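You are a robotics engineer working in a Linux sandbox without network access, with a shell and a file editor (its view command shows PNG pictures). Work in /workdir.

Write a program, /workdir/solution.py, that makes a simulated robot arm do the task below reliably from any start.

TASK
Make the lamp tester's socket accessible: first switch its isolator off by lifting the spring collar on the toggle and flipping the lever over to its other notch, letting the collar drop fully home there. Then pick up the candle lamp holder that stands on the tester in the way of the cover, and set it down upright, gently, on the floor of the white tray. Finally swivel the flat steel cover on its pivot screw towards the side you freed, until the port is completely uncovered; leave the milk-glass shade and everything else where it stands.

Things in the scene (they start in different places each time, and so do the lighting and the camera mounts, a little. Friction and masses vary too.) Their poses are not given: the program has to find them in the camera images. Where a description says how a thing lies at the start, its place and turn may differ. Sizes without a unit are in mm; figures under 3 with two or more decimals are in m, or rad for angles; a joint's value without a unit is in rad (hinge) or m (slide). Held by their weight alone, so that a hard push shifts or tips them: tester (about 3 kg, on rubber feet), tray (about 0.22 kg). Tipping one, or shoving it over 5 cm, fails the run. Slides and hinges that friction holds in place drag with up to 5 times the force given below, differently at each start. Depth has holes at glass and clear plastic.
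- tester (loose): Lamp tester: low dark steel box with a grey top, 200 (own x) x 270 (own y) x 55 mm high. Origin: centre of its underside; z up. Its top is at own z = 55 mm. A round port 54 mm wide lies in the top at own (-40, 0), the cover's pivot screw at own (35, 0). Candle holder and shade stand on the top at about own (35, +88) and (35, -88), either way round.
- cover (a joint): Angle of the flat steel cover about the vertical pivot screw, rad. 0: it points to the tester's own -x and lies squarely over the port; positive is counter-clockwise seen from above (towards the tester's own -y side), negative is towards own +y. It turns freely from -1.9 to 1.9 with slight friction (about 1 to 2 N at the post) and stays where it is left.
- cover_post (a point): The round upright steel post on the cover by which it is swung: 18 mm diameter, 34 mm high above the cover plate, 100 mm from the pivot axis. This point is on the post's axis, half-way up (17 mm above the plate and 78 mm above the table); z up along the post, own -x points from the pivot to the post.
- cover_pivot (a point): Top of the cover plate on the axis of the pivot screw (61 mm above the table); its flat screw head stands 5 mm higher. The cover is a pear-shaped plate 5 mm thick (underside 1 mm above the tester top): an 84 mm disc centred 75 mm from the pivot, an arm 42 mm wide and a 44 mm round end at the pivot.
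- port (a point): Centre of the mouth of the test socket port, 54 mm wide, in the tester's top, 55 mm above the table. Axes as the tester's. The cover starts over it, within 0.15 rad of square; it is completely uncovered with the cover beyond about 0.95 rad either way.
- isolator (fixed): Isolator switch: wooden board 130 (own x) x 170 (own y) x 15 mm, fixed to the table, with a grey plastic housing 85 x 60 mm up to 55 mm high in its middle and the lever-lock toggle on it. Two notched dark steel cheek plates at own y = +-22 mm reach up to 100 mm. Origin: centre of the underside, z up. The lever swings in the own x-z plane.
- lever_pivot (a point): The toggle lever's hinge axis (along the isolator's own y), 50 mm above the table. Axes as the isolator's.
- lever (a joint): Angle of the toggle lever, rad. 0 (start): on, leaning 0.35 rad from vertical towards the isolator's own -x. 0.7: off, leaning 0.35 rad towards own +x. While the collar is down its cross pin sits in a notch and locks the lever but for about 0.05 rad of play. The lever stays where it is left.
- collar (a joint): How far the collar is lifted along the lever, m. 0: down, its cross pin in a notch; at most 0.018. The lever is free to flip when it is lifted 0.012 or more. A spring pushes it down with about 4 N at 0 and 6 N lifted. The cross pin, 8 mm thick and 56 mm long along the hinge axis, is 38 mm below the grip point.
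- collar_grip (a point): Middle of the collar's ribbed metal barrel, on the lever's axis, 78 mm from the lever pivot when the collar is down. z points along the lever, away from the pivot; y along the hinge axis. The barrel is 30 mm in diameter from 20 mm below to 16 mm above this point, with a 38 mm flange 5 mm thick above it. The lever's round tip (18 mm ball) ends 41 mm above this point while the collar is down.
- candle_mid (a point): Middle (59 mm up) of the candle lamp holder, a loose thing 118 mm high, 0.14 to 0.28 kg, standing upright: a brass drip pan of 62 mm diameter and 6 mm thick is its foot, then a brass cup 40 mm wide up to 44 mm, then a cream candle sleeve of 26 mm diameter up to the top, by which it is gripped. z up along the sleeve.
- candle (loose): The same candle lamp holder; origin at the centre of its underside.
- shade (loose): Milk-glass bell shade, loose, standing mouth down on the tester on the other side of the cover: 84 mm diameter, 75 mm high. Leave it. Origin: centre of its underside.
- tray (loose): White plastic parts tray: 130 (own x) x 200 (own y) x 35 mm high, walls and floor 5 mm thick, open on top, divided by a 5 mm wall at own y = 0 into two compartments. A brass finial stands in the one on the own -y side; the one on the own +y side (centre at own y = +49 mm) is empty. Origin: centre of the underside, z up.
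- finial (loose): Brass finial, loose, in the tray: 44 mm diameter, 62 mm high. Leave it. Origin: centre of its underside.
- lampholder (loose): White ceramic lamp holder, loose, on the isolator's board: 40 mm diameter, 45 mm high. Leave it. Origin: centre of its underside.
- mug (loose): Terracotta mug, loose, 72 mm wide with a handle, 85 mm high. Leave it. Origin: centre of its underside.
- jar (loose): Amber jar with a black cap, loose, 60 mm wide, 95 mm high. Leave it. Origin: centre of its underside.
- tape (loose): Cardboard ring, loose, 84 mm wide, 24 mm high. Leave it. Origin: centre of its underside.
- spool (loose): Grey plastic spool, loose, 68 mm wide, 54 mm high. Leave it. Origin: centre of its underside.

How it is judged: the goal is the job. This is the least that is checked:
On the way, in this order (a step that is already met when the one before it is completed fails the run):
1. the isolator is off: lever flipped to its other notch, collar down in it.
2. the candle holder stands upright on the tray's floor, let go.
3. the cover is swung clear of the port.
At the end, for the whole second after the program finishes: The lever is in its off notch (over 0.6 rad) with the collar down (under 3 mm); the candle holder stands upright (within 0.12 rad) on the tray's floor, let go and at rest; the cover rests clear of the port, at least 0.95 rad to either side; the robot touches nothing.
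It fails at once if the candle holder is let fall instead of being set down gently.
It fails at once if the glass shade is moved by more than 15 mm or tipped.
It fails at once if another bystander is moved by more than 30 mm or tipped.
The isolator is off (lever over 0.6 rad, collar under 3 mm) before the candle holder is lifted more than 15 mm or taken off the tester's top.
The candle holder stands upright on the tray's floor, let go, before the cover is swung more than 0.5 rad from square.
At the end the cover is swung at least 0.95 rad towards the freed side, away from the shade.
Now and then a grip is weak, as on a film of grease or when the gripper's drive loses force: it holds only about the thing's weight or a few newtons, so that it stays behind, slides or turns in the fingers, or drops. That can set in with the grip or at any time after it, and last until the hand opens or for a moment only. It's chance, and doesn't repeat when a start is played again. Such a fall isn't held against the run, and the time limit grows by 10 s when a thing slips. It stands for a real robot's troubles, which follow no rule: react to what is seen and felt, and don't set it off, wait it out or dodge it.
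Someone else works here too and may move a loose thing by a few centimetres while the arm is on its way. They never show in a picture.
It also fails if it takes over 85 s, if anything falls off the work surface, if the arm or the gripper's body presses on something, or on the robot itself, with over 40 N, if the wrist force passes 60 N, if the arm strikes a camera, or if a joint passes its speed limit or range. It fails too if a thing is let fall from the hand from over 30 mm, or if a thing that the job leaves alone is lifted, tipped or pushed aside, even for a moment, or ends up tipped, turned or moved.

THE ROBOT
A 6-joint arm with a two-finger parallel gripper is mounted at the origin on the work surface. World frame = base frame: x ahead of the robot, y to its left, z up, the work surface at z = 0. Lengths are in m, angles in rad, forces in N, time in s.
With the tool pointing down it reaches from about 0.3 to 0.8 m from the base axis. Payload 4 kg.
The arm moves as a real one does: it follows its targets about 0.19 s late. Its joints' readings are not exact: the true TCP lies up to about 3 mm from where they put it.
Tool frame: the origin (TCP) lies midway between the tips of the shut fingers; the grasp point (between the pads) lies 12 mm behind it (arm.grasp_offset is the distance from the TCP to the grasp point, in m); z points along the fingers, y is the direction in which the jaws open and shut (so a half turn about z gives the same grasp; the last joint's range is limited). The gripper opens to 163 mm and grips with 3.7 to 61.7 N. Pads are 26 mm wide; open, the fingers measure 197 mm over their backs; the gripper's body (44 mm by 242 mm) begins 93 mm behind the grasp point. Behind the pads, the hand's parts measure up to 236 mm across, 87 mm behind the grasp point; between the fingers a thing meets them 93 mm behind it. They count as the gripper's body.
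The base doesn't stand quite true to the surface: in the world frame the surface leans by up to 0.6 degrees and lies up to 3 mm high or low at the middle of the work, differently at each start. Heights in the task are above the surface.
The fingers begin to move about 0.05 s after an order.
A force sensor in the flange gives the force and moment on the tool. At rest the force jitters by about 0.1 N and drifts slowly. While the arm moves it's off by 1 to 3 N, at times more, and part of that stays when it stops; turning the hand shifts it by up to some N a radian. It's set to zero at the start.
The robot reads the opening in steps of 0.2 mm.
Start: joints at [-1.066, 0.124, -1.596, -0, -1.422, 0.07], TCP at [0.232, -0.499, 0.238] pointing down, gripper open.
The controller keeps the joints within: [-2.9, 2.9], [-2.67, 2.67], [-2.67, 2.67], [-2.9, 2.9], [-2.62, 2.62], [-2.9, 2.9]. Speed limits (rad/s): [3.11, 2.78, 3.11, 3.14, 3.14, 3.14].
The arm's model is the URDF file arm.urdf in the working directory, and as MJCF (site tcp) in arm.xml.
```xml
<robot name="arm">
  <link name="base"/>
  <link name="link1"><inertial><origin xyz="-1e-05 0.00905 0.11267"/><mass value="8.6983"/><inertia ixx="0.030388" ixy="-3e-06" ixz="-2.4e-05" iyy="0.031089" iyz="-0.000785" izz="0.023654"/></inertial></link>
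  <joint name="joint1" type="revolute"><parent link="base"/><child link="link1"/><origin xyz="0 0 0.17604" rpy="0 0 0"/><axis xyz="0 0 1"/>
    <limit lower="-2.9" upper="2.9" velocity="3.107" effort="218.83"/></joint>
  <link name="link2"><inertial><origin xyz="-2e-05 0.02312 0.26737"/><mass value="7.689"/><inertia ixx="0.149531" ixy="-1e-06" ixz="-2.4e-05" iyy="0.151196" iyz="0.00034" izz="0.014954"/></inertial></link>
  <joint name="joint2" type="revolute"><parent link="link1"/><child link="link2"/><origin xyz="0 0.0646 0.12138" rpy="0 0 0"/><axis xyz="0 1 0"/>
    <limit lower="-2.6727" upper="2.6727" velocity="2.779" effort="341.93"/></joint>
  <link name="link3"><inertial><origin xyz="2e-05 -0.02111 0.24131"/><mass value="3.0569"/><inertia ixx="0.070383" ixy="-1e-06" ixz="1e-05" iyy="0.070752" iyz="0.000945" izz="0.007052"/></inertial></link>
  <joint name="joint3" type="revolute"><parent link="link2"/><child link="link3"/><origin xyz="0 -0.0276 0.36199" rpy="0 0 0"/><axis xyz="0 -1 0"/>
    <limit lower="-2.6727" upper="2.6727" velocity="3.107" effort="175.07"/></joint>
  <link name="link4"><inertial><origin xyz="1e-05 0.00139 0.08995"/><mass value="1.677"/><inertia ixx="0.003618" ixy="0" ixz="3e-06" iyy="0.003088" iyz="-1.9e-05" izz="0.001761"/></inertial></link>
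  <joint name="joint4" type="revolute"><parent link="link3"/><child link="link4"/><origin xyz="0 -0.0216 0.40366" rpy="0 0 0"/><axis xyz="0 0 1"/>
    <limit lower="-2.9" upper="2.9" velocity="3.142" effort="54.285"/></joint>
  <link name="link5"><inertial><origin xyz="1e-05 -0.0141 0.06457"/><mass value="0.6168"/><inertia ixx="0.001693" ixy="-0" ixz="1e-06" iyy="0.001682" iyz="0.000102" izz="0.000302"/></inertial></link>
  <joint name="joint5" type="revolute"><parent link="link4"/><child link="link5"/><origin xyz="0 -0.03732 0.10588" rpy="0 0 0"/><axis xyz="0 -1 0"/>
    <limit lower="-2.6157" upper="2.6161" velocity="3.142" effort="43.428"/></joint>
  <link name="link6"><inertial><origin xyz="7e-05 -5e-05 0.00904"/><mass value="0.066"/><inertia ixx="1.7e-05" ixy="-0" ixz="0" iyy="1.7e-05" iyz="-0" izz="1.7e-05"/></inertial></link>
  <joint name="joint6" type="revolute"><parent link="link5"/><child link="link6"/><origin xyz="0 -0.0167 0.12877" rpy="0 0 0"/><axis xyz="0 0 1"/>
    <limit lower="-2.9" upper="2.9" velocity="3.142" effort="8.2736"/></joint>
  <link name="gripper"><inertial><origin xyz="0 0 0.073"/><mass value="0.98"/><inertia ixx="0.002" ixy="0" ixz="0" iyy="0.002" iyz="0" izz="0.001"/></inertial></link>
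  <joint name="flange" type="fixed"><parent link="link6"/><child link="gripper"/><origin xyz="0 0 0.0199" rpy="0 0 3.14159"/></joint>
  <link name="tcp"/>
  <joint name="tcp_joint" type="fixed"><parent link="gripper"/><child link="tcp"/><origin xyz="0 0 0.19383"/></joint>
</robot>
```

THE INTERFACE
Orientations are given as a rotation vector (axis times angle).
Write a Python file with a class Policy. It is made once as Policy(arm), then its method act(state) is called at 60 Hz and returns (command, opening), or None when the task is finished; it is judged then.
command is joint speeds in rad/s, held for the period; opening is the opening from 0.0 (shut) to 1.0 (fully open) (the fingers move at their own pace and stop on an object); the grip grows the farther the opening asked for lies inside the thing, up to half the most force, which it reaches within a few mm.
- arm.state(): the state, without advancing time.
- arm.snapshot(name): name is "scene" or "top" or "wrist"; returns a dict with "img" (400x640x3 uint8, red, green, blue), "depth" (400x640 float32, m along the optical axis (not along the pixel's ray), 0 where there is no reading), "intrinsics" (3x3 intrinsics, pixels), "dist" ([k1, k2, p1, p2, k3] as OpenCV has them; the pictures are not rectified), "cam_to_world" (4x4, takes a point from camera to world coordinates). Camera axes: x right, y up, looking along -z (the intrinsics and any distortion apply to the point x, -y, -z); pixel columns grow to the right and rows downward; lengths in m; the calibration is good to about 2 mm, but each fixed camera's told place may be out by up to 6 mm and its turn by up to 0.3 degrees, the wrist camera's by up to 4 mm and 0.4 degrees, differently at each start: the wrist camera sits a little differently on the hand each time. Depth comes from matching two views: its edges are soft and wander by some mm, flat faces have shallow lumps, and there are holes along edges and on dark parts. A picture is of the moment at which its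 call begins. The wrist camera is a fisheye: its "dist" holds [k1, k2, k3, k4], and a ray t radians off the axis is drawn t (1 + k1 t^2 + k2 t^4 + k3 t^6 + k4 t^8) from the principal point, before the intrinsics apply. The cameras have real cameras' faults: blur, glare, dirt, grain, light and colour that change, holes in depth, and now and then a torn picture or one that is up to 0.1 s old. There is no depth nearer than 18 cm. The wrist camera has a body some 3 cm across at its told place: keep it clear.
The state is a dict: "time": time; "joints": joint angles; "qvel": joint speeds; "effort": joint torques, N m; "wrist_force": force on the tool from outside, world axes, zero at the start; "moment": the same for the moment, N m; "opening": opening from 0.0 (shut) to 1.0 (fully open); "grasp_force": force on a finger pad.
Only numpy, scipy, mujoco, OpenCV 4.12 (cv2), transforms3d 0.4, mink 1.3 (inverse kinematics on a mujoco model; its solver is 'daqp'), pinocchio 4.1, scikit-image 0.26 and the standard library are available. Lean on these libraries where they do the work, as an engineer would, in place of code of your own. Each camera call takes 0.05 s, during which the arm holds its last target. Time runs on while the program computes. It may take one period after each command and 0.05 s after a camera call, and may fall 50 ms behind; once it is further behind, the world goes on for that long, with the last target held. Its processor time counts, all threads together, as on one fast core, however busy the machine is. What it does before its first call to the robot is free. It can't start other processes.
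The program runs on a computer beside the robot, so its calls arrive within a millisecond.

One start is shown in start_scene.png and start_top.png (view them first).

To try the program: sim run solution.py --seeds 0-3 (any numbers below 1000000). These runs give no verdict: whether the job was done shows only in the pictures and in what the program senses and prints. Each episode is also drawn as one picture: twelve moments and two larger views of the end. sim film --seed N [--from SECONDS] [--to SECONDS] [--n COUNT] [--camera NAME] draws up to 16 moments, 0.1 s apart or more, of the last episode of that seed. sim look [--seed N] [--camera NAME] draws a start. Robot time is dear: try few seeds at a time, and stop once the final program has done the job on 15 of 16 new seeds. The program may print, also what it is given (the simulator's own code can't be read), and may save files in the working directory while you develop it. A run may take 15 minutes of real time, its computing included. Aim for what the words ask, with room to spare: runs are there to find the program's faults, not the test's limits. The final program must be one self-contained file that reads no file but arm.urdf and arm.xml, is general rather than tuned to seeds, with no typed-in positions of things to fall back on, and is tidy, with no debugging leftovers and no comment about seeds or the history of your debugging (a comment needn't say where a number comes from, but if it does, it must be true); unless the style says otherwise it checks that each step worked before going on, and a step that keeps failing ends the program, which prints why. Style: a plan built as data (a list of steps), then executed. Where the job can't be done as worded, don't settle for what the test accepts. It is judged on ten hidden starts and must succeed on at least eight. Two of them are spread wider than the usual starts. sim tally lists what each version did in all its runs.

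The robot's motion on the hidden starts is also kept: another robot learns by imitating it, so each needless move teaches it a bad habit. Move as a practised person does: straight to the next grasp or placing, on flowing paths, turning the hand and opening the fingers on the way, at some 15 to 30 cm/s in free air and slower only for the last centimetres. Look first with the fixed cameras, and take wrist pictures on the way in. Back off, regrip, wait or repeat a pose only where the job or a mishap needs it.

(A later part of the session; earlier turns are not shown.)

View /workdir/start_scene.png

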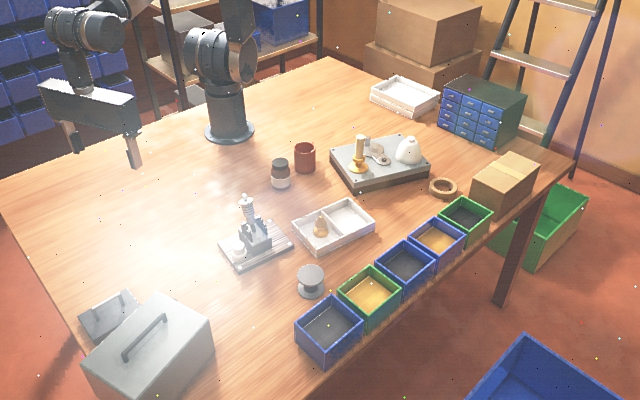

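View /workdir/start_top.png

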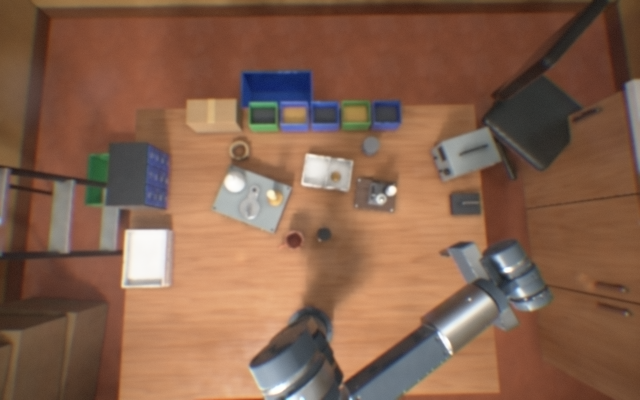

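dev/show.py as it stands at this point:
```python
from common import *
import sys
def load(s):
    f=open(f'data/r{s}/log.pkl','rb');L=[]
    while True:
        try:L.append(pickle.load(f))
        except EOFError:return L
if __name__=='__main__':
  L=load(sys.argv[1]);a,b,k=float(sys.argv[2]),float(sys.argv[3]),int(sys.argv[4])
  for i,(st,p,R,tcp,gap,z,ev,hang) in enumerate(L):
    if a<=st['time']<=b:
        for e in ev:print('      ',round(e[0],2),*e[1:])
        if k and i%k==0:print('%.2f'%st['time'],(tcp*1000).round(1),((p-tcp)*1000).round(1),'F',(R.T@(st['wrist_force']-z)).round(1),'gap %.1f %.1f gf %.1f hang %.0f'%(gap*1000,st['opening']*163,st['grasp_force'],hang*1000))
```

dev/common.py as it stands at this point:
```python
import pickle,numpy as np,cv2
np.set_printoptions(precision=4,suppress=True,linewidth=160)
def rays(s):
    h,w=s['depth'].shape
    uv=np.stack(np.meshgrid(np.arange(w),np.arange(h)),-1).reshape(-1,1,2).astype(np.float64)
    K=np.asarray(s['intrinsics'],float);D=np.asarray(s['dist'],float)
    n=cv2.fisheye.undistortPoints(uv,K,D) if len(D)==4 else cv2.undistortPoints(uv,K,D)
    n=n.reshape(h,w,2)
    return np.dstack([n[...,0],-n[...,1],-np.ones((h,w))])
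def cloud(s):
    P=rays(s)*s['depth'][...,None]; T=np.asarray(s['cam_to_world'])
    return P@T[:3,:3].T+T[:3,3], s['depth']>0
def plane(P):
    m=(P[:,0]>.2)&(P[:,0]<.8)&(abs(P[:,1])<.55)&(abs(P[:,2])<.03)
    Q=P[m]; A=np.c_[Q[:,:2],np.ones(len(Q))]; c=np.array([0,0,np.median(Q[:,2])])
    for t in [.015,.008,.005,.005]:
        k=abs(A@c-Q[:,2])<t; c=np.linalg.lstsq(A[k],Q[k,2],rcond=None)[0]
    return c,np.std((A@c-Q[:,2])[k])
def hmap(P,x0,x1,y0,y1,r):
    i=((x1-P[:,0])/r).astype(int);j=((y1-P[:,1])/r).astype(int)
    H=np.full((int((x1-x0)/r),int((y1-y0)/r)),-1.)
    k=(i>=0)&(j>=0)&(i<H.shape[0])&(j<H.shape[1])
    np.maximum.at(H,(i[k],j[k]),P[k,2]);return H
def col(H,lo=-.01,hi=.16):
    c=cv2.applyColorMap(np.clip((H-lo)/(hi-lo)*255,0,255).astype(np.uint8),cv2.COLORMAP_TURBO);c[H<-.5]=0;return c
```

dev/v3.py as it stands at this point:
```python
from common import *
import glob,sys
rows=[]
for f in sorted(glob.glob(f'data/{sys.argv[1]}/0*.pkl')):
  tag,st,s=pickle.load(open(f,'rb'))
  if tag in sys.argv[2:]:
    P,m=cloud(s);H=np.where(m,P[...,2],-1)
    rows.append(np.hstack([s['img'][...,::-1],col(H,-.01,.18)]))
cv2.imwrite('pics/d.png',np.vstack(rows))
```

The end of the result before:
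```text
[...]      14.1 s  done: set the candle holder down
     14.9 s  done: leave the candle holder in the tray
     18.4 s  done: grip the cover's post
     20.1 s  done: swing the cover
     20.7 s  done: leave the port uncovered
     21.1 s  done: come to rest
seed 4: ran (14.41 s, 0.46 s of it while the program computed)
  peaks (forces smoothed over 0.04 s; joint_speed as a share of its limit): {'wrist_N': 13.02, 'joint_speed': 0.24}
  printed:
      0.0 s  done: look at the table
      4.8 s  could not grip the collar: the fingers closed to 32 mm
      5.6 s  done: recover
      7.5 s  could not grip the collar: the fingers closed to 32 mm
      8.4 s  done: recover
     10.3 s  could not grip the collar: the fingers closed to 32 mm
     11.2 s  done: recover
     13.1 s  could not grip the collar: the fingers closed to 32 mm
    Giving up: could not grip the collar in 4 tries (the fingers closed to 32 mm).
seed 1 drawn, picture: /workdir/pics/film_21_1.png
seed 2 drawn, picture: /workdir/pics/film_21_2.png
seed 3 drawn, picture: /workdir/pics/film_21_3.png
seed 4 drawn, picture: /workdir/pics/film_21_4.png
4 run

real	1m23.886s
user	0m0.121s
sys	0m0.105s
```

```bash
cd /workdir; python dev/show.py 1 2.3 4.1 4; echo; python dev/show.py 2 3.4 7.8 5; echo;  python dev/show.py 3 2.2 6.3 5
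cat > dev/wv.py <<'E'
from common import *
import glob,sys
s,a,b=sys.argv[1],float(sys.argv[2]),float(sys.argv[3]);rows=[]
for f in sorted(glob.glob(f'data/r{s}/0*.pkl')):
  n,st,d=pickle.load(open(f,'rb'))
  if a<=st['time']<=b:
    P,m=cloud(d);im=np.hstack([d['img'][...,::-1],col(np.where(m,P[...,2],-1),-.01,.18)]);cv2.putText(im,'%.2f'%st['time'],(5,20),0,.7,(0,255,0),2);rows.append(im)
rows=rows[::max(1,(len(rows)+3)//4)]
cv2.imwrite('pics/d.png',np.vstack(rows))
E
cat > dev/v7.py <<'E'
from common import *
import glob
out=[]
for s in ['e0','e1']:
 for f in sorted(glob.glob(f'data/{s}/0*.pkl')):
  tag,st,d=pickle.load(open(f,'rb'))
  if tag in('iso1','tray2'):
    im=(255*(d['img'][220:400,130:470,::-1]/255.)**(.45 if s=='e1' else .8)).astype(np.uint8);out.append(cv2.resize(im,None,fx=2.8,fy=2.8,interpolation=cv2.INTER_CUBIC))
cv2.imwrite('pics/d.png',np.vstack([np.hstack(out[:2]),np.hstack(out[2:])]))
E
python dev/v7.py
```

View /workdir/pics/d.png

```text
2.33 [ 412.5 -422.   162.3] [  6.4  -0.1 -21.3] F [ 0.5 -5.  -1.7] gap 68.0 68.1 gf 0.0 hang 0
2.40 [ 414.7 -422.   154.7] [  6.3  -0.3 -20.5] F [ 0.8 -4.9 -2.4] gap 68.0 68.1 gf 0.0 hang 0
2.47 [ 417.2 -422.5  148. ] [  5.7  -0.1 -19.6] F [ 0.3 -4.4 -1.7] gap 68.0 68.1 gf 0.0 hang 0
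2.53 [ 419.5 -422.9  141.4] [  4.8   0.1 -17.7] F [-0.1 -5.8 -2.2] gap 68.0 68.1 gf 0.0 hang 0
2.60 [ 421.5 -423.   135.1] [  3.9   0.1 -14.7] F [-0.1 -5.6 -1.7] gap 68.0 68.1 gf 0.0 hang 0
2.67 [ 423.1 -423.1  129.4] [  2.8   0.1 -10.7] F [ 0.5 -5.  -2.3] gap 68.0 68.1 gf 0.0 hang 0
2.73 [ 424.4 -423.1  124.9] [ 1.7  0.1 -6.6] F [-0.2 -5.  -1.8] gap 46.0 68.1 gf 0.0 hang 0
2.80 [ 425.2 -423.1  121.9] [ 0.8  0.1 -3.5] F [ 0.2 -5.3 -1.9] gap 46.0 65.7 gf 0.0 hang 0
2.87 [ 425.8 -423.2  120.4] [ 0.3  0.2 -2. ] F [ 0.1 -5.6 -1.8] gap 46.0 55.8 gf 0.0 hang 0
2.93 [ 426.2 -423.4  120. ] [-0.1  0.5 -1.7] F [-0.4  0.3 -0.4] gap 43.3 48.5 gf 0.0 hang 0
3.00 [ 426.5 -423.7  120.1] [-0.4  0.7 -1.8] F [-0.6  0.3 -0.4] gap 40.7 45.1 gf 0.0 hang 0
3.07 [ 426.6 -423.8  120.1] [-0.5  0.8 -1.8] F [-0.3  0.3 -0.4] gap 38.0 42.3 gf 0.0 hang 0
3.13 [ 426.8 -424.1  120.2] [-0.7  1.1 -1.9] F [-2.3  5.8 -0.7] gap 35.3 39.6 gf 2.9 hang 0
3.20 [ 427.2 -424.9  120.4] [-1.2  1.6 -2.1] F [-2.6 12.2 -0. ] gap 34.7 37.1 gf 7.7 hang 0
3.27 [ 427.3 -424.9  120.3] [-1.3  1.3 -2. ] F [-1.7  2.1  2.2] gap 34.7 35.5 gf 2.0 hang 0
3.33 [ 427.2 -424.8  120. ] [-1.3  1.1 -1.7] F [1.5 6.3 5. ] gap 32.0 34.9 gf 3.9 hang 0
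3.40 [ 427.2 -424.9  119.8] [-1.3  1.  -1.5] F [ 1.6 10.4  3.8] gap 31.3 33.4 gf 8.8 hang 0
3.47 [ 427.2 -424.9  119.5] [-1.4  0.6 -1.2] F [2.1 9.5 4.1] gap 31.3 32.2 gf 25.6 hang 0
3.53 [ 427.2 -424.9  119.3] [-1.4  0.3 -1. ] F [ 1.9 10.   4.4] gap 31.3 32.2 gf 28.3 hang 0
3.60 [ 427.2 -424.9  119.2] [-1.4  0.  -0.9] F [2.3 9.9 0.2] gap 31.3 32.2 gf 28.0 hang 0
3.67 [ 427.1 -424.9  119.1] [-1.4 -0.3 -0.8] F [ 2.4  9.8 -3.3] gap 31.3 32.0 gf 27.8 hang 0
3.73 [ 427.2 -424.9  119.1] [-1.5 -0.6 -0.8] F [ 1.8  9.4 -4.6] gap 31.3 32.0 gf 27.7 hang 0
3.80 [ 427.3 -425.   119.1] [-1.6 -0.8 -0.8] F [ 0.1  7.7 -6. ] gap 31.3 32.0 gf 27.7 hang 0
3.87 [ 427.4 -425.1  119.1] [-1.8 -0.8 -0.8] F [-2.   6.1 -9.4] gap 28.0 32.0 gf 27.6 hang 0
3.93 [ 427.4 -425.2  119. ] [-1.8 -0.9 -0.6] F [ -2.4   4.1 -11.5] gap 23.0 32.0 gf 27.7 hang 0
4.00 [ 427.3 -425.3  119. ] [-1.8 -0.8 -0.6] F [ -1.5   2.9 -11.2] gap 57.0 32.0 gf 27.7 hang 0
4.07 [ 427.3 -424.9  118.6] [-1.7 -1.2 -0.2] F [-0.4 -0.6  0.8] gap 57.0 38.7 gf 0.0 hang 0

3.46 [653.  -54.9 173. ] [ 15.1  -6.  -22.1] F [ 0.3 -0.4 -1.3] gap 68.0 68.1 gf 0.0 hang 0
       3.52 isolator_shape [ 0.7023 -0.0904 -0.0016 -0.7124 -0.0053  0.    ]
3.59 [662.3 -54.8 158.2] [ 10.4  -9.8 -17.3] F [ 0.5 -0.8 -1.3] gap 68.0 68.1 gf 0.0 hang 0
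3.67 [666.6 -58.  149.9] [ 10.   -9.7 -17.4] F [ 0.   0.6 -1.3] gap 68.0 68.1 gf 0.0 hang 0
3.76 [671.1 -61.7 143.2] [  8.7  -8.6 -17.6] F [-0.9 -0.3 -2.3] gap 68.0 68.1 gf 0.0 hang 0
3.84 [675.5 -65.4 136.4] [  6.8  -6.9 -16.3] F [-0.3 -0.5 -2.6] gap 68.0 68.1 gf 0.0 hang 0
3.92 [678.9 -68.7 129.3] [  5.   -4.9 -12.8] F [-0.  -1.1 -2. ] gap 68.0 68.1 gf 0.0 hang 0
4.01 [681.3 -71.2 123.1] [ 3.2 -2.9 -7.9] F [-0.1 -1.6 -0.5] gap 68.0 68.1 gf 0.0 hang 0
4.09 [683.  -72.9 118.8] [ 1.6 -1.2 -3.6] F [ 0.4 -0.7 -0.9] gap 46.0 67.2 gf 0.0 hang 0
4.17 [684.  -73.7 116.9] [ 0.5 -0.5 -1.7] F [-0.6  0.1 -1.6] gap 46.0 55.8 gf 0.0 hang 0
4.26 [684.7 -73.9 116.7] [-0.2 -0.2 -1.6] F [ 0.2 -0.2 -0.1] gap 42.7 47.5 gf 0.0 hang 0
4.34 [685.2 -73.8 117.1] [-0.7 -0.3 -1.9] F [ 0.2 -0.6  0. ] gap 39.3 43.8 gf 0.0 hang 0
4.42 [685.4 -73.8 117.2] [-0.8 -0.3 -2. ] F [ 0.3 -0.3 -0.4] gap 36.0 40.2 gf 0.0 hang 0
4.51 [685.4 -73.9 117. ] [-0.8 -0.2 -1.8] F [ 0.3  1.1 -1.2] gap 32.7 36.9 gf 1.3 hang 0
4.59 [685.3 -74.2 116.7] [-0.7  0.1 -1.5] F [ 1.   4.4 -0.3] gap 27.3 34.0 gf 30.5 hang 0
4.67 [685.3 -74.4 116.6] [0. 0. 0.] F [ 0.8  2.9 -5.8] gap 23.0 33.9 gf 31.0 hang 0
4.76 [685.4 -74.4 116.7] [-0.4  0.3  1.1] F [-1.   3.7 -4.2] gap 23.0 33.9 gf 31.2 hang 0
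4.84 [685.4 -74.5 116.8] [-1.3  1.1  3.9] F [-3.6  2.9 -0.4] gap 23.0 33.9 gf 31.7 hang 0
4.92 [685.2 -74.6 116.9] [-2.1  2.2  7.7] F [-3.1 -0.5  3.6] gap 23.0 33.9 gf 31.5 hang 0
5.01 [684.6 -74.5 118.1] [-2.6  3.  10.3] F [-4.5 -4.6  5.4] gap 23.0 33.7 gf 31.8 hang 0
5.09 [683.9 -74.1 122. ] [-2.8  3.3  9.4] F [-5.3 -5.6  6.2] gap 23.0 33.7 gf 31.6 hang 0
5.17 [683.2 -73.3 126.7] [-2.4  2.9  5.8] F [-5.3 -4.2  6. ] gap 23.0 33.7 gf 32.1 hang 0
5.26 [682.3 -72.6 130.3] [-1.   1.6  2.5] F [-4.7 -3.4  6.1] gap 23.0 33.7 gf 32.4 hang 0
5.34 [681.7 -71.9 132.1] [ 1.3 -0.4  1.4] F [-1.4 -1.9  7.4] gap 23.0 33.7 gf 32.7 hang 0
5.42 [681.  -70.9 133.5] [ 4.4 -3.6  1. ] F [-0.8  3.2  7.5] gap 23.0 33.9 gf 33.5 hang 0
5.51 [680.9 -71.  134.3] [ 7.8 -6.4  1.4] F [-6.4  3.3 13.1] gap 23.0 33.9 gf 34.0 hang 0
5.59 [682.7 -72.7 135. ] [ 9.8 -8.   1.7] F [-6.2  1.7 10.7] gap 23.0 33.9 gf 33.4 hang 0
5.67 [685.7 -75.4 136.2] [11.1 -9.1  1.3] F [-4.5  1.4 13.8] gap 23.0 33.9 gf 33.6 hang 0
5.76 [689.4 -78.7 137.4] [12.  -9.8  0.6] F [-3.7  1.1 13.8] gap 23.0 33.9 gf 33.6 hang 0
5.84 [693.6 -82.4 138.3] [ 12.5 -10.1  -0.4] F [-4.5  1.5 14.1] gap 23.0 33.9 gf 33.6 hang 0
5.92 [698.2 -86.3 138.9] [ 12.6 -10.2  -1.4] F [-3.9  4.  13.9] gap 23.0 33.9 gf 33.7 hang 0
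6.01 [702.9 -90.4 139.1] [12.1 -9.9 -2.4] F [-4.1  4.1 14.1] gap 23.0 33.9 gf 33.8 hang 0
6.09 [707.7 -94.5 138.8] [11.2 -9.2 -3.2] F [-4.2  6.2 12.7] gap 23.0 33.9 gf 33.8 hang 0
6.17 [712.4 -98.4 138.2] [ 9.7 -8.2 -3.6] F [-3.8  6.1 11.4] gap 23.0 33.9 gf 33.9 hang 0
6.26 [ 716.7 -102.1  137.2] [ 7.8 -6.7 -3.6] F [-2.1  8.7 10.3] gap 23.0 33.9 gf 33.9 hang 0
6.34 [ 720.4 -105.4  135.9] [ 5.5 -4.9 -3.4] F [-3.9  7.4  9.3] gap 23.0 33.9 gf 33.8 hang 0
6.42 [ 723.6 -108.   134.6] [ 2.2 -2.3 -4.5] F [-2.7  8.   7.8] gap 23.0 33.9 gf 33.8 hang 0
6.51 [ 725.6 -109.8  132.7] [-0.9  0.2 -6.2] F [-2.9  8.2  6.8] gap 23.0 33.9 gf 33.9 hang 0
6.59 [ 726.  -110.2  130. ] [-2.5  1.5 -7.4] F [-2.8  6.8  6.9] gap 23.0 33.9 gf 33.8 hang 0
6.67 [ 725.3 -109.5  127.7] [-2.8  1.6 -8.6] F [-1.3  7.1  7.9] gap 23.0 33.9 gf 34.0 hang 0
6.76 [ 724.7 -109.2  126.5] [-2.8  1.7 -9.6] F [2.8 5.1 6.8] gap 23.0 33.9 gf 33.9 hang 0
6.84 [ 723.7 -108.5  123.2] [-2.   1.  -6.6] F [1.1 3.4 6. ] gap 23.0 33.9 gf 33.5 hang 0
6.92 [ 722.9 -107.8  120.2] [-1.1  0.4 -3.6] F [0.1 2.7 5.4] gap 23.0 33.9 gf 33.3 hang 0
7.01 [ 722.5 -107.4  118.8] [-0.7  0.  -2.1] F [0.1 2.7 5.3] gap 68.0 33.9 gf 33.4 hang 0
7.09 [ 723.3 -107.1  118.7] [-1.5 -0.3 -2.1] F [ 1.  -0.2  1. ] gap 68.0 43.1 gf 0.0 hang 0
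7.17 [ 723.7 -107.1  119.4] [-1.9 -0.3  0.1] F [ 0.7 -0.4  1. ] gap 68.0 58.3 gf 0.0 hang 0
7.26 [ 723.7 -107.1  119.8] [-2.  -0.3  7.5] F [0.5 0.2 1. ] gap 68.0 66.4 gf 0.0 hang 0
7.34 [ 723.  -107.   120.7] [-1.2 -0.4 19.2] F [ 0.1 -0.   2.1] gap 68.0 67.7 gf 0.0 hang 0
7.42 [ 720.5 -106.7  125.4] [ 1.3 -0.7 29.6] F [1.5 0.9 3.1] gap 68.0 67.9 gf 0.0 hang 0
7.51 [ 720.7 -106.7  136.6] [ 1.1 -0.7 33.3] F [ 2.  -0.6  3. ] gap 68.0 68.1 gf 0.0 hang 0
7.59 [ 722.1 -106.9  152.1] [-0.3 -0.5 32.8] F [ 1.8 -0.5  0.4] gap 68.0 68.1 gf 0.0 hang 0
7.67 [ 723.  -107.1  168.2] [-1.3 -0.3 31.8] F [ 2.1 -0.2  1.1] gap 68.0 68.1 gf 0.0 hang 0
       7.69 isolator_shape [ 0.701  -0.0902 -0.001  -0.7178  0.7025 -0.0001]

2.28 [ 391.1 -405.9  144.3] [  2.7  -4.  -17.5] F [-0.2 -0.   0.4] gap 68.0 68.1 gf 0.0 hang 0
2.37 [ 392.6 -407.4  136.3] [  2.7  -4.  -15.9] F [-0.4 -0.4  0.5] gap 68.0 68.1 gf 0.0 hang 0
2.45 [ 394.5 -409.2  129.9] [  1.8  -3.2 -13.9] F [-0.4  0.7  0.4] gap 68.0 68.1 gf 0.0 hang 0
2.53 [ 396.  -410.6  124. ] [ 0.8 -2.3 -9.9] F [-0.3  0.8 -0.4] gap 68.0 68.1 gf 0.0 hang 0
2.62 [ 396.9 -411.4  119.1] [-0.1 -1.5 -5.2] F [-1.1  0.3  0.7] gap 46.0 68.1 gf 0.0 hang 0
2.70 [ 397.4 -411.9  116.2] [-0.6 -1.  -2.3] F [-1.2  0.6  1.3] gap 46.0 58.7 gf 0.0 hang 0
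2.78 [ 397.8 -412.2  115.4] [-1.  -0.7 -1.5] F [ 0.4  0.2 -0.5] gap 44.0 48.5 gf 0.0 hang 0
2.87 [ 397.9 -412.7  115.5] [-1.1 -0.2 -1.6] F [ 0.8 -0.2 -0.6] gap 40.7 44.9 gf 0.0 hang 0
2.95 [ 397.8 -413.1  115.6] [-1.   0.2 -1.7] F [ 0.3 -0.  -0.5] gap 37.3 41.6 gf 0.0 hang 0
3.03 [ 397.4 -413.6  115.7] [-0.6  0.7 -1.8] F [-0.1  6.2 -0.8] gap 34.0 38.2 gf 3.2 hang 0
3.12 [ 396.9 -414.1  115.6] [-0.3  1.  -1.7] F [-0.5  3.5 -4.4] gap 27.7 36.0 gf 30.8 hang 0
3.20 [ 396.9 -414.1  115.6] [-0.   0.   0.1] F [-0.3  2.8 -5.2] gap 23.0 36.0 gf 30.8 hang 0
3.28 [ 396.8 -414.1  115.5] [-0.4  0.5  1.7] F [-0.1  2.1 -6.6] gap 23.0 36.0 gf 30.8 hang 0
3.37 [ 396.7 -414.2  115.6] [-1.1  1.5  4.9] F [-0.3  0.2 -6.9] gap 23.0 36.0 gf 30.8 hang 0
3.45 [ 396.4 -414.   115.7] [-1.8  2.4  8.7] F [ 4.8 -0.9  4. ] gap 23.0 36.0 gf 30.9 hang 0
3.53 [ 395.8 -413.4  117.6] [-2.1  2.8 10.4] F [ 7.1 -1.9  4.7] gap 23.0 36.0 gf 30.9 hang 0
3.62 [ 394.9 -412.5  121.2] [-1.8  2.7  9.5] F [ 4.6 -2.8  5.9] gap 23.0 36.0 gf 30.9 hang 0
3.70 [ 393.9 -411.6  125.1] [-1.1  2.   6.4] F [ 2.4 -3.5  6.1] gap 23.0 36.0 gf 30.9 hang 0
3.78 [ 393.2 -410.9  128. ] [0.3 0.5 3.9] F [ 1.9 -4.3  5.7] gap 23.0 36.0 gf 30.9 hang 0
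3.87 [ 392.7 -410.4  129.1] [ 2.4 -1.8  3.6] F [ 4.8 -3.5  6.7] gap 23.0 36.0 gf 30.9 hang 0
3.95 [ 392.5 -409.8  130.6] [ 5.  -4.9  3.2] F [ 1.6 -1.4  6.6] gap 23.0 36.0 gf 30.9 hang 0
4.03 [ 392.5 -409.9  131.3] [ 8.  -8.1  3.6] F [-2.  -0.5  7. ] gap 23.0 36.0 gf 30.9 hang 0
4.12 [ 394.3 -412.   132.1] [ 9.7 -9.9  3.9] F [-1.6 -0.8  6.8] gap 23.0 36.0 gf 30.9 hang 0
4.20 [ 397.2 -415.3  133.2] [ 10.7 -11.    3.5] F [-1.4 -1.9  6.8] gap 23.0 36.0 gf 30.9 hang 0
4.28 [ 400.7 -419.2  134.4] [ 11.3 -11.6   2.8] F [-1.8 -0.7  6.4] gap 23.0 36.0 gf 30.9 hang 0
4.37 [ 404.7 -423.7  135.3] [ 11.6 -11.8   1.9] F [-1.3  0.3  6.1] gap 23.0 36.0 gf 30.9 hang 0
4.45 [ 408.9 -428.3  135.7] [ 11.4 -11.6   0.9] F [-2.5  0.6  5.7] gap 23.0 36.0 gf 30.9 hang 0
4.53 [ 413.2 -433.1  135.7] [ 10.9 -11.    0.1] F [-2.5  0.5  7.4] gap 23.0 36.0 gf 30.9 hang 0
4.62 [ 417.4 -437.9  135.2] [ 10.  -10.   -0.4] F [-1.9  0.1  6.7] gap 23.0 36.0 gf 30.9 hang 0
4.70 [ 421.4 -442.3  134.2] [ 8.8 -8.6 -0.5] F [-2.3  0.   5.2] gap 23.0 36.0 gf 30.9 hang 0
4.78 [ 425.  -446.3  132.8] [ 7.3 -6.9 -0.1] F [-1.4  1.1  5.8] gap 23.0 36.0 gf 30.9 hang 0
4.87 [ 428.1 -449.7  131.1] [ 5.4 -4.8  0.4] F [-2.6 -0.   6.6] gap 23.0 36.0 gf 30.9 hang 0
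4.95 [ 430.5 -452.3  129.4] [ 2.8 -1.9 -0.5] F [-3.   1.2  6.2] gap 23.0 36.0 gf 30.9 hang 0
5.03 [ 432.  -454.   127.1] [ 0.4  0.8 -1.9] F [-1.6 -0.1  5.8] gap 23.0 36.0 gf 30.9 hang 0
5.12 [ 432.1 -454.   124.7] [-0.7  1.8 -3.4] F [-1.5  0.7  4.6] gap 23.0 36.0 gf 30.9 hang 0
5.20 [ 431.9 -453.6  123.9] [-1.3  2.4 -6. ] F [-0.3  1.9  4.4] gap 23.0 36.0 gf 30.9 hang 0
5.28 [ 431.6 -453.3  123.2] [-1.5  2.5 -7.2] F [3.3 2.2 5.1] gap 23.0 36.0 gf 30.9 hang 0
5.37 [ 431.1 -452.6  120.8] [-1.   1.9 -4.9] F [3.6 2.6 3.6] gap 23.0 36.0 gf 30.9 hang 0
5.45 [ 430.4 -451.7  118.5] [-0.3  1.  -2.7] F [4.  2.9 3.3] gap 23.0 36.0 gf 30.9 hang 0
5.53 [ 430.1 -451.4  117.6] [-0.   0.7 -1.7] F [3.3 2.8 3.7] gap 68.0 36.9 gf 13.9 hang 0
5.62 [ 430.5 -451.   117.6] [-0.4  0.3 -1.1] F [ 0.3 -0.6 -1. ] gap 68.0 48.3 gf 0.0 hang 0
5.70 [ 430.5 -451.   117.6] [-0.4  0.3  3.7] F [ 0.1 -0.3 -1.3] gap 68.0 62.7 gf 0.0 hang 0
5.78 [ 430.5 -451.   117.8] [-0.4  0.3 13.2] F [ 0.8 -0.3 -1.1] gap 68.0 67.1 gf 0.0 hang 0
5.87 [ 429.5 -450.1  120.6] [ 0.6 -0.6 24.7] F [ 0.  -0.6  0.4] gap 68.0 67.9 gf 0.0 hang 0
5.95 [ 429.  -449.6  128.9] [ 1.1 -1.1 31.3] F [ 0.6 -0.5  0.2] gap 68.0 67.9 gf 0.0 hang 0
6.03 [ 429.7 -450.4  142.3] [ 0.4 -0.3 32.9] F [-0.2  0.5 -0.2] gap 68.0 68.1 gf 0.0 hang 0
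6.12 [ 430.6 -451.2  157.9] [-0.5  0.5 32.3] F [ 0.7  0.1 -1.1] gap 68.0 68.1 gf 0.0 hang 0
       6.18 isolator_shape [ 0.4123 -0.4331 -0.0036 -0.8407  0.6821 -0.0003]
6.25 [ 431.  -451.7  182.1] [-0.4  1.7 23.6] F [-0.9 -0.1 -1.1] gap 66.0 68.1 gf 0.0 hang 0
```

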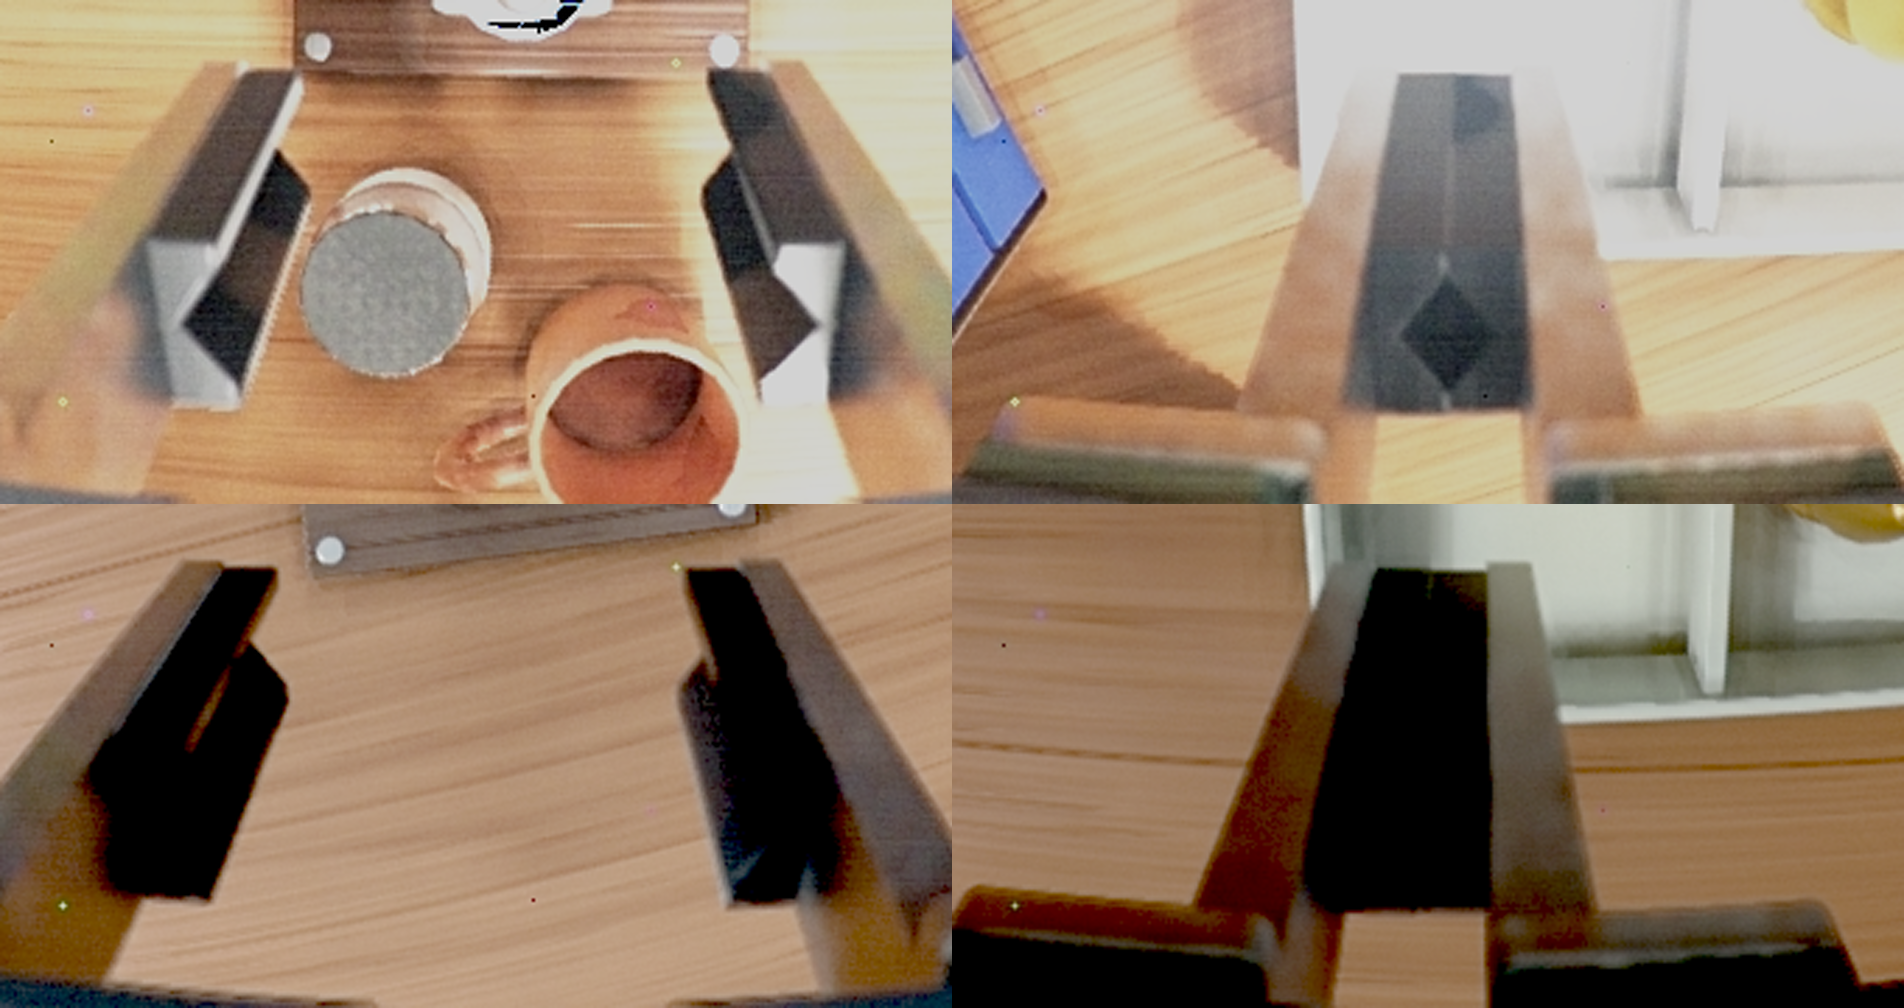

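```bash
cd /workdir; python dev/show.py 2 10.2 11.5 5; python dev/show.py 2 14 15.1 5;python dev/show.py 2 18.8 21.3 8; echo; python dev/show.py 3 9.3 10.5 5; python dev/show.py 3 13.3 14.3 5; python dev/show.py 3 17.9 20.3 8; echo; python dev/show.py 4 3.7 4.9 4
```

```text
10.24 [576.3 215.9 124.5] [ -0.5   0.2 -12.7] F [-0.2  0.2  0.9] gap 66.0 66.1 gf 0.0 hang 0
10.32 [576.2 216.  118.3] [-0.3  0.1 -7.5] F [ 1.  -0.4  1.6] gap 34.0 66.1 gf 0.0 hang 0
10.41 [576.2 216.1 114.4] [-0.3 -0.  -3.6] F [ 0.1 -0.8  0.7] gap 34.0 63.7 gf 0.0 hang 0
10.49 [576.4 216.2 112.8] [-0.5 -0.1 -2. ] F [-0.4  0.3  0.4] gap 32.7 50.8 gf 0.0 hang 0
10.57 [576.7 216.3 112.6] [-0.8 -0.3 -1.8] F [ 0.1 -0.  -0. ] gap 29.3 36.9 gf 0.0 hang 0
10.66 [576.8 216.4 112.5] [-1.  -0.4 -1.7] F [ 0.2 -0.3  0. ] gap 26.0 30.9 gf 0.0 hang 0
10.74 [576.8 216.4 112.4] [-1.  -0.4 -1.6] F [-0.  -0.3  0. ] gap 22.7 27.0 gf 0.0 hang 0
10.82 [576.8 216.4 112.3] [-0.9 -0.3 -1.5] F [ 0.2  0.3 -1.8] gap 16.3 25.3 gf 30.8 hang 0
10.91 [576.8 216.4 112.3] [-0.9 -0.4 -0.9] F [-0.2  0.9 -3.9] gap 11.0 25.3 gf 30.8 hang 57
10.99 [576.8 216.4 112.2] [-0.9 -0.3  4. ] F [ 0.6 -0.2 -1.4] gap 11.0 25.5 gf 24.5 hang 57
11.07 [576.8 216.4 112.2] [-0.9 -0.3 12.8] F [ 1.  -0.4 -1.4] gap 11.0 25.5 gf 22.9 hang 57
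11.16 [574.4 215.3 112.9] [ 1.5  0.7 21.3] F [ 0.2 -0.6  2.4] gap 11.0 25.5 gf 22.8 hang 57
11.24 [573.2 214.8 118.7] [ 2.7  1.3 24.7] F [-0.5  0.3  2.6] gap 11.0 25.5 gf 22.8 hang 57
11.38 [575.9 216.  136.3] [-0.1 -0.9 17.3] F [-0.1  1.3  1.7] gap 11.0 25.5 gf 22.8 hang 57
11.46 [577.1 216.5 145.6] [-2.1 -9.5 19.5] F [ 0.4 -0.7  1.6] gap 11.0 25.5 gf 22.8 hang 57
14.03 [ 521.2 -224.4   82.8] [ -0.4   0.5 -16.8] F [-0.5  0.1  1.3] gap 11.0 25.5 gf 22.8 hang 55
14.11 [ 521.2 -224.4   75.2] [ -0.3   0.6 -11.9] F [ 1.2 -0.1  1.2] gap 11.0 25.5 gf 22.8 hang 55
14.19 [ 521.1 -224.3   69.3] [-0.1  0.6 -6.9] F [-1.  -0.  -0.1] gap 11.0 25.5 gf 22.8 hang 55
14.28 [ 521.1 -224.3   65.7] [-0.1  0.5 -4.1] F [-1.1 -0.   1.1] gap 11.0 25.5 gf 22.8 hang 55
14.36 [ 521.4 -224.4   64.2] [-0.4  0.7 -3.4] F [-0.9 -0.1  0.1] gap 11.0 25.5 gf 22.8 hang 55
14.44 [ 521.8 -224.6   63.5] [-0.8  0.8 -3.5] F [-0.7 -0.2 -0.3] gap 11.0 25.5 gf 22.8 hang 55
14.53 [ 521.9 -224.7   62.7] [-1.   0.9 -3.6] F [-1.1 -0.3  0.4] gap 11.0 25.5 gf 22.8 hang 55
14.61 [ 521.9 -224.6   61.7] [-0.9  0.8 -3.4] F [-0.5 -0.6 -0.2] gap 11.0 25.5 gf 22.8 hang 55
14.69 [ 521.7 -224.6   60.5] [-0.7  0.8 -3.1] F [-0.4 -0.2  0.1] gap 11.0 25.5 gf 22.8 hang 55
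14.78 [ 521.6 -224.5   59.5] [-0.6  0.7 -2.9] F [-1.  -0.5  0. ] gap 11.0 25.5 gf 22.8 hang 55
14.86 [ 521.7 -224.6   58.7] [-0.8  0.8  0. ] F [-1.3  0.2 -3.1] gap 11.0 25.5 gf 22.8 hang 55
14.94 [ 521.8 -224.6   58.3] [-0.8  0.8  0.4] F [-0.7  0.2 -1.2] gap 56.0 26.2 gf 0.0 hang 55
15.03 [ 521.8 -224.6   58.3] [-0.8  0.8  1. ] F [-1.1 -0.3 -1.1] gap 56.0 37.6 gf 0.0 hang 55
18.89 [502.4 311.3  76.2] [-0.5  0.1 -2.9] F [-0.5 -0.2 -0.8] gap 26.0 47.3 gf 0.0 hang 55
19.02 [502.7 311.7  75. ] [-0.8 -0.4 -1.6] F [-0.7  0.2 -0.3] gap 22.0 27.8 gf 0.0 hang 55
19.16 [502.9 311.9  74.9] [-1.  -0.6 -1.6] F [-0.7  0.  -0.3] gap 16.7 21.0 gf 0.0 hang 55
19.29 [502.8 311.8  74.8] [-0.9 -0.6 -1.4] F [ 1.4  4.7 -4. ] gap 8.3 17.3 gf 30.8 hang 55
19.43 [502.8 311.8  74.8] [-1.  -1.3 -1.4] F [ 1.5  4.7 -4. ] gap 3.0 17.3 gf 30.8 hang 55
19.56 [502.8 311.8  74.6] [-1.3 -6.3 -1.2] F [  1.3   3.2 -12.2] gap 3.0 17.3 gf 30.8 hang 55
19.69 [502.8 311.   74.5] [ -1.4 -14.6  -0.1] F [  0.8  -0.7 -15.3] gap 3.0 17.3 gf 30.8 hang 55
19.82 [502.4 304.   74.6] [  0.3 -19.9   0.5] F [  4.1  -0.7 -10. ] gap 3.0 17.3 gf 30.8 hang 55
19.96 [502.7 292.9  74.6] [  3.4 -23.1   0.6] F [ 4.3 -2.1 -3.3] gap 3.0 17.3 gf 30.8 hang 55
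20.09 [504.8 279.4  74.5] [  7.5 -24.5   0.7] F [ 3.  -2.6 -3. ] gap 3.0 17.3 gf 30.8 hang 55
20.23 [509.3 264.8  74.5] [ 11.9 -24.1   0.8] F [ 1.2 -3.  -2.6] gap 3.0 17.3 gf 30.8 hang 55
20.36 [516.3 250.1  74.4] [ 15.7 -21.8   0.8] F [ 4.4 -1.7 -0.4] gap 3.0 17.3 gf 30.8 hang 55
20.49 [525.8 237.   74.3] [ 18.  -18.3   0.9] F [ 1.  -4.3 -2.3] gap 3.0 17.3 gf 30.8 hang 55
20.62 [536.6 225.9  74.2] [ 18.4 -14.1   1. ] F [-1.7 -5.2 -4.5] gap 3.0 17.3 gf 30.8 hang 55
20.76 [547.7 217.5  74.1] [ 16.6 -10.    1.3] F [-2.8 -4.9 -8.3] gap 3.0 17.3 gf 30.8 hang 55
20.89 [557.7 211.8  74.1] [12.6 -6.4  1.5] F [-5.9 -5.2 -8.3] gap 3.0 17.3 gf 30.9 hang 55
21.02 [565.  208.5  74.1] [ 6.9 -3.6  1.8] F [-4.1 -5.4 -8.8] gap 3.0 17.3 gf 30.9 hang 55
21.16 [568.6 207.1  74.1] [ 3.3 -2.3  2. ] F [-5.3 -5.5 -6.1] gap 48.0 17.3 gf 30.9 hang 55
21.29 [569.5 207.   74.2] [ 2.4 -2.1  2.1] F [ 0.  -3.4  0.2] gap 48.0 26.7 gf 0.0 hang 55

9.35 [694.9 -10.2 118.2] [-0.3  0.2 -7.2] F [-1.4  0.2 -0.7] gap 34.0 66.1 gf 0.0 hang 0
9.43 [694.9 -10.1 114.6] [-0.3  0.1 -3.5] F [-1.3  0.1 -1. ] gap 34.0 61.7 gf 0.0 hang 0
9.52 [695.1 -10.1 113.1] [-0.5  0.  -2.1] F [ 0.3 -0.2 -0.1] gap 32.7 47.8 gf 0.0 hang 0
9.60 [695.5 -10.  112.9] [-0.9  0.  -1.8] F [ 0.1 -0.1 -0.5] gap 29.3 35.7 gf 0.0 hang 0
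9.68 [695.6 -10.  112.8] [-1.   0.  -1.7] F [ 0.2 -0.4 -0.1] gap 26.0 30.7 gf 0.0 hang 0
9.77 [695.6 -10.1 112.7] [-1.   0.  -1.6] F [ 0.4  0.2 -1. ] gap 22.7 27.0 gf 0.3 hang 0
9.85 [695.5 -10.1 112.6] [-0.9  0.1 -1.6] F [ 0.  -0.3 -2.2] gap 16.3 25.3 gf 30.8 hang 0
9.93 [695.5 -10.1 112.6] [-0.9  0.1 -1. ] F [-0.   0.2 -2.3] gap 11.0 25.3 gf 30.8 hang 57
10.02 [695.5 -10.1 112.6] [-0.9  0.1  3.9] F [-0.1 -0.5 -3.9] gap 11.0 25.3 gf 30.8 hang 57
10.10 [695.5 -10.1 112.6] [-0.9  0.1 12.7] F [ 0.8 -0.7 -3.8] gap 11.0 25.3 gf 30.8 hang 57
10.18 [693.3 -10.2 113.1] [ 1.3  0.2 21.4] F [ 0.2 -0.3  4. ] gap 11.0 25.3 gf 30.8 hang 57
10.27 [691.7 -10.2 118.3] [ 2.9  0.2 25.3] F [0.7 0.6 4.2] gap 11.0 25.3 gf 30.8 hang 57
10.40 [694.4 -10.2 136. ] [ 0.1  0.5 17.3] F [-0.2 -1.1  3.6] gap 11.0 25.3 gf 30.8 hang 57
10.48 [695.9 -10.1 146.1] [-3.6  6.4 19.1] F [-0.1  0.   3.2] gap 11.0 25.3 gf 30.8 hang 57
13.30 [537.8 437.3  75.9] [-0.9 -0.1 -9.3] F [-0.4  0.2  3.1] gap 11.0 25.3 gf 30.8 hang 56
13.38 [537.5 437.2  71. ] [-0.5  0.  -5.3] F [ 1.2 -0.2 -0.3] gap 11.0 25.3 gf 30.8 hang 56
13.47 [537.5 437.3  68.5] [-0.5 -0.1 -3.7] F [ 0.7 -0.6 -0.3] gap 11.0 25.3 gf 30.8 hang 56
13.55 [537.7 437.7  67.6] [-0.7 -0.4 -3.5] F [ 0.3 -0.8 -0.2] gap 11.0 25.3 gf 30.8 hang 56
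13.63 [537.9 437.8  66.9] [-0.9 -0.6 -3.7] F [ 0.7 -1.  -0.2] gap 11.0 25.3 gf 30.8 hang 56
13.72 [537.9 437.9  66. ] [-0.9 -0.7 -3.6] F [ 0.3 -0.4 -0.1] gap 11.0 25.3 gf 30.8 hang 56
13.80 [537.8 437.8  64.9] [-0.8 -0.6 -3.3] F [-0.2 -0.3 -0.9] gap 11.0 25.3 gf 30.8 hang 56
13.88 [537.7 437.7  63.7] [-0.7 -0.5 -3. ] F [ 0.4 -0.6 -0.4] gap 11.0 25.3 gf 30.8 hang 56
13.97 [537.6 437.6  62.7] [-0.6 -0.4 -2.9] F [ 0.3 -0.7 -0.3] gap 11.0 25.3 gf 30.8 hang 56
14.05 [537.6 437.6  62. ] [-0.7 -0.4  0. ] F [-0.6  0.  -8.6] gap 11.0 25.3 gf 30.8 hang 56
14.13 [537.6 437.7  62. ] [-0.6 -0.5  0.1] F [ 0.4 -1.4 -4.1] gap 56.0 26.2 gf 0.1 hang 56
14.22 [537.6 437.7  61.8] [-0.6 -0.4  0.8] F [-0.2 -0.8 -2.5] gap 56.0 37.6 gf 0.0 hang 56
14.30 [537.6 437.7  61.8] [-0.6 -0.5  5.6] F [ 0.3 -0.8 -2.9] gap 56.0 51.3 gf 0.0 hang 56
17.93 [573.9 -46.1  76.1] [-0.2 -0.1 -4.2] F [ 0.7 -1.1 -2.5] gap 26.0 53.3 gf 0.0 hang 56
18.07 [574.2 -46.2  73.5] [-0.5  0.  -1.6] F [ 0.   0.6 -0.2] gap 24.0 32.9 gf 0.0 hang 56
18.20 [574.7 -46.3  73.5] [-1.1  0.1 -1.5] F [ 0.4  0.2 -0.5] gap 18.7 23.1 gf 0.0 hang 56
18.33 [574.6 -46.5  73.4] [-1.   0.2 -1.4] F [-0.5  2.9 -4.3] gap 13.3 17.6 gf 8.2 hang 56
18.47 [574.6 -46.5  73.4] [-1.   0.3 -1.4] F [-0.9  1.8 -5.3] gap 3.0 17.3 gf 30.8 hang 56
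18.60 [574.6 -46.5  73.3] [ 0.6  3.4 -1.3] F [-1.5  1.5 -7.8] gap 3.0 17.3 gf 30.9 hang 56
18.73 [574.7 -46.2  73. ] [ 4.5 10.2 -0.3] F [ -4.8   0.2 -23.1] gap 3.0 17.3 gf 30.9 hang 56
18.87 [577.4 -41.2  73.2] [ 8.6 14.7  0.7] F [ -6.5   0.8 -15.7] gap 3.0 17.3 gf 30.9 hang 56
19.00 [582.6 -32.9  73.4] [13.1 16.8  1.2] F [-4.9  0.7 -9.6] gap 3.0 17.3 gf 30.9 hang 56
19.13 [590.6 -22.9  73.6] [17.4 16.6  1.2] F [-5.2  0.5 -5.6] gap 3.0 17.3 gf 30.9 hang 56
19.27 [601.3 -12.7  73.7] [20.6 14.3  1.2] F [-6.7  2.3 -7.7] gap 3.0 17.3 gf 30.9 hang 56
19.40 [614.4  -3.7  73.8] [21.8 10.7  1.2] F [-6.3  2.1 -6.8] gap 3.0 17.3 gf 30.9 hang 56
19.53 [628.6   3.   74. ] [20.7  6.9  1.3] F [-7.3  1.9 -7.9] gap 3.0 17.3 gf 30.9 hang 56
19.67 [642.3   7.   74.1] [17.3  4.   1.4] F [-7.5  2.6 -8.4] gap 3.0 17.3 gf 30.9 hang 56
19.80 [654.    8.9  74.2] [12.1  2.2  1.5] F [-4.4  1.6 -8.4] gap 3.0 17.3 gf 30.9 hang 56
19.93 [662.2   9.4  74.3] [5.5 1.6 1.7] F [ 1.5  3.5 -8.2] gap 3.0 17.3 gf 30.9 hang 56
20.07 [665.7   9.5  74.3] [2.  1.5 1.9] F [ 7.5  2.1 -6.2] gap 48.0 17.3 gf 30.9 hang 56
20.20 [666.5   9.6  74.2] [1.2 1.4 2.6] F [ 1.5 -0.7  0.5] gap 48.0 29.3 gf 0.0 hang 56

3.72 [668.9 -79.2 141.2] [  8.8  -7.3 -17. ] F [ 1.6 -0.6 -0.5] gap 68.0 68.1 gf 0.0 hang 0
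3.78 [672.5 -81.8 135.8] [  7.2  -5.8 -15.4] F [ 0.9 -0.9 -0.1] gap 68.0 68.1 gf 0.0 hang 0
3.85 [675.4 -84.1 130.2] [  5.6  -4.3 -12.3] F [ 0.8 -0.3 -0.2] gap 68.0 68.1 gf 0.0 hang 0
3.92 [677.7 -86.  125.2] [ 3.9 -2.9 -8.5] F [-0.1 -0.4  0.5] gap 68.0 68.1 gf 0.0 hang 0
3.98 [679.3 -87.3 121.3] [ 2.3 -1.5 -4.6] F [1.  0.  0.4] gap 46.0 68.1 gf 0.0 hang 0
4.05 [680.5 -88.1 119. ] [ 1.2 -0.7 -2.3] F [ 0.5 -0.3  0.9] gap 46.0 63.7 gf 0.0 hang 0
4.12 [681.2 -88.5 118.1] [ 0.4 -0.3 -1.5] F [ 0.1 -0.1 -0.4] gap 45.3 53.0 gf 0.0 hang 0
4.18 [681.8 -88.6 118.2] [-0.2 -0.2 -1.6] F [ 0.4  0.5 -0.9] gap 42.7 47.5 gf 0.0 hang 0
4.25 [682.2 -88.6 118.5] [-0.6 -0.2 -1.9] F [ 0.5 -0.1 -0.5] gap 40.0 44.4 gf 0.0 hang 0
4.32 [682.4 -88.6 118.7] [-0.8 -0.2 -2. ] F [ 0.4  0.2 -0.1] gap 37.3 41.6 gf 0.0 hang 0
4.38 [682.5 -88.6 118.7] [-0.9 -0.2 -2. ] F [ 0.2  0.1 -0.5] gap 34.7 38.9 gf 0.0 hang 0
4.45 [682.5 -88.6 118.5] [-0.8 -0.2 -1.8] F [ 0.4  0.2 -0.6] gap 32.0 36.2 gf 0.1 hang 0
4.52 [682.4 -89.  118.3] [-0.8  0.1 -1.6] F [-0.4  7.2 -7.7] gap 29.3 33.7 gf 10.0 hang 0
4.58 [682.3 -89.4 118.3] [-0.9  0.4 -1.6] F [ -0.6   8.5 -11.3] gap 29.3 31.9 gf 28.9 hang 0
4.65 [682.3 -89.6 118.3] [-1.1  0.4 -1.5] F [ -0.5   6.5 -11.5] gap 27.7 31.9 gf 28.8 hang 0
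4.72 [682.3 -89.6 118.3] [-1.2  0.3 -1.4] F [ -0.5   6.5 -11.5] gap 23.0 31.9 gf 28.8 hang 0
4.78 [682.3 -89.7 118.3] [-1.3  0.3 -1.3] F [ -0.4   5.9 -11.8] gap 56.9 31.9 gf 28.7 hang 0
4.85 [682.4 -89.6 118.3] [-1.4  0.3 -1.3] F [ 0.9 -0.3 -0.8] gap 56.9 36.2 gf 0.0 hang 0
```

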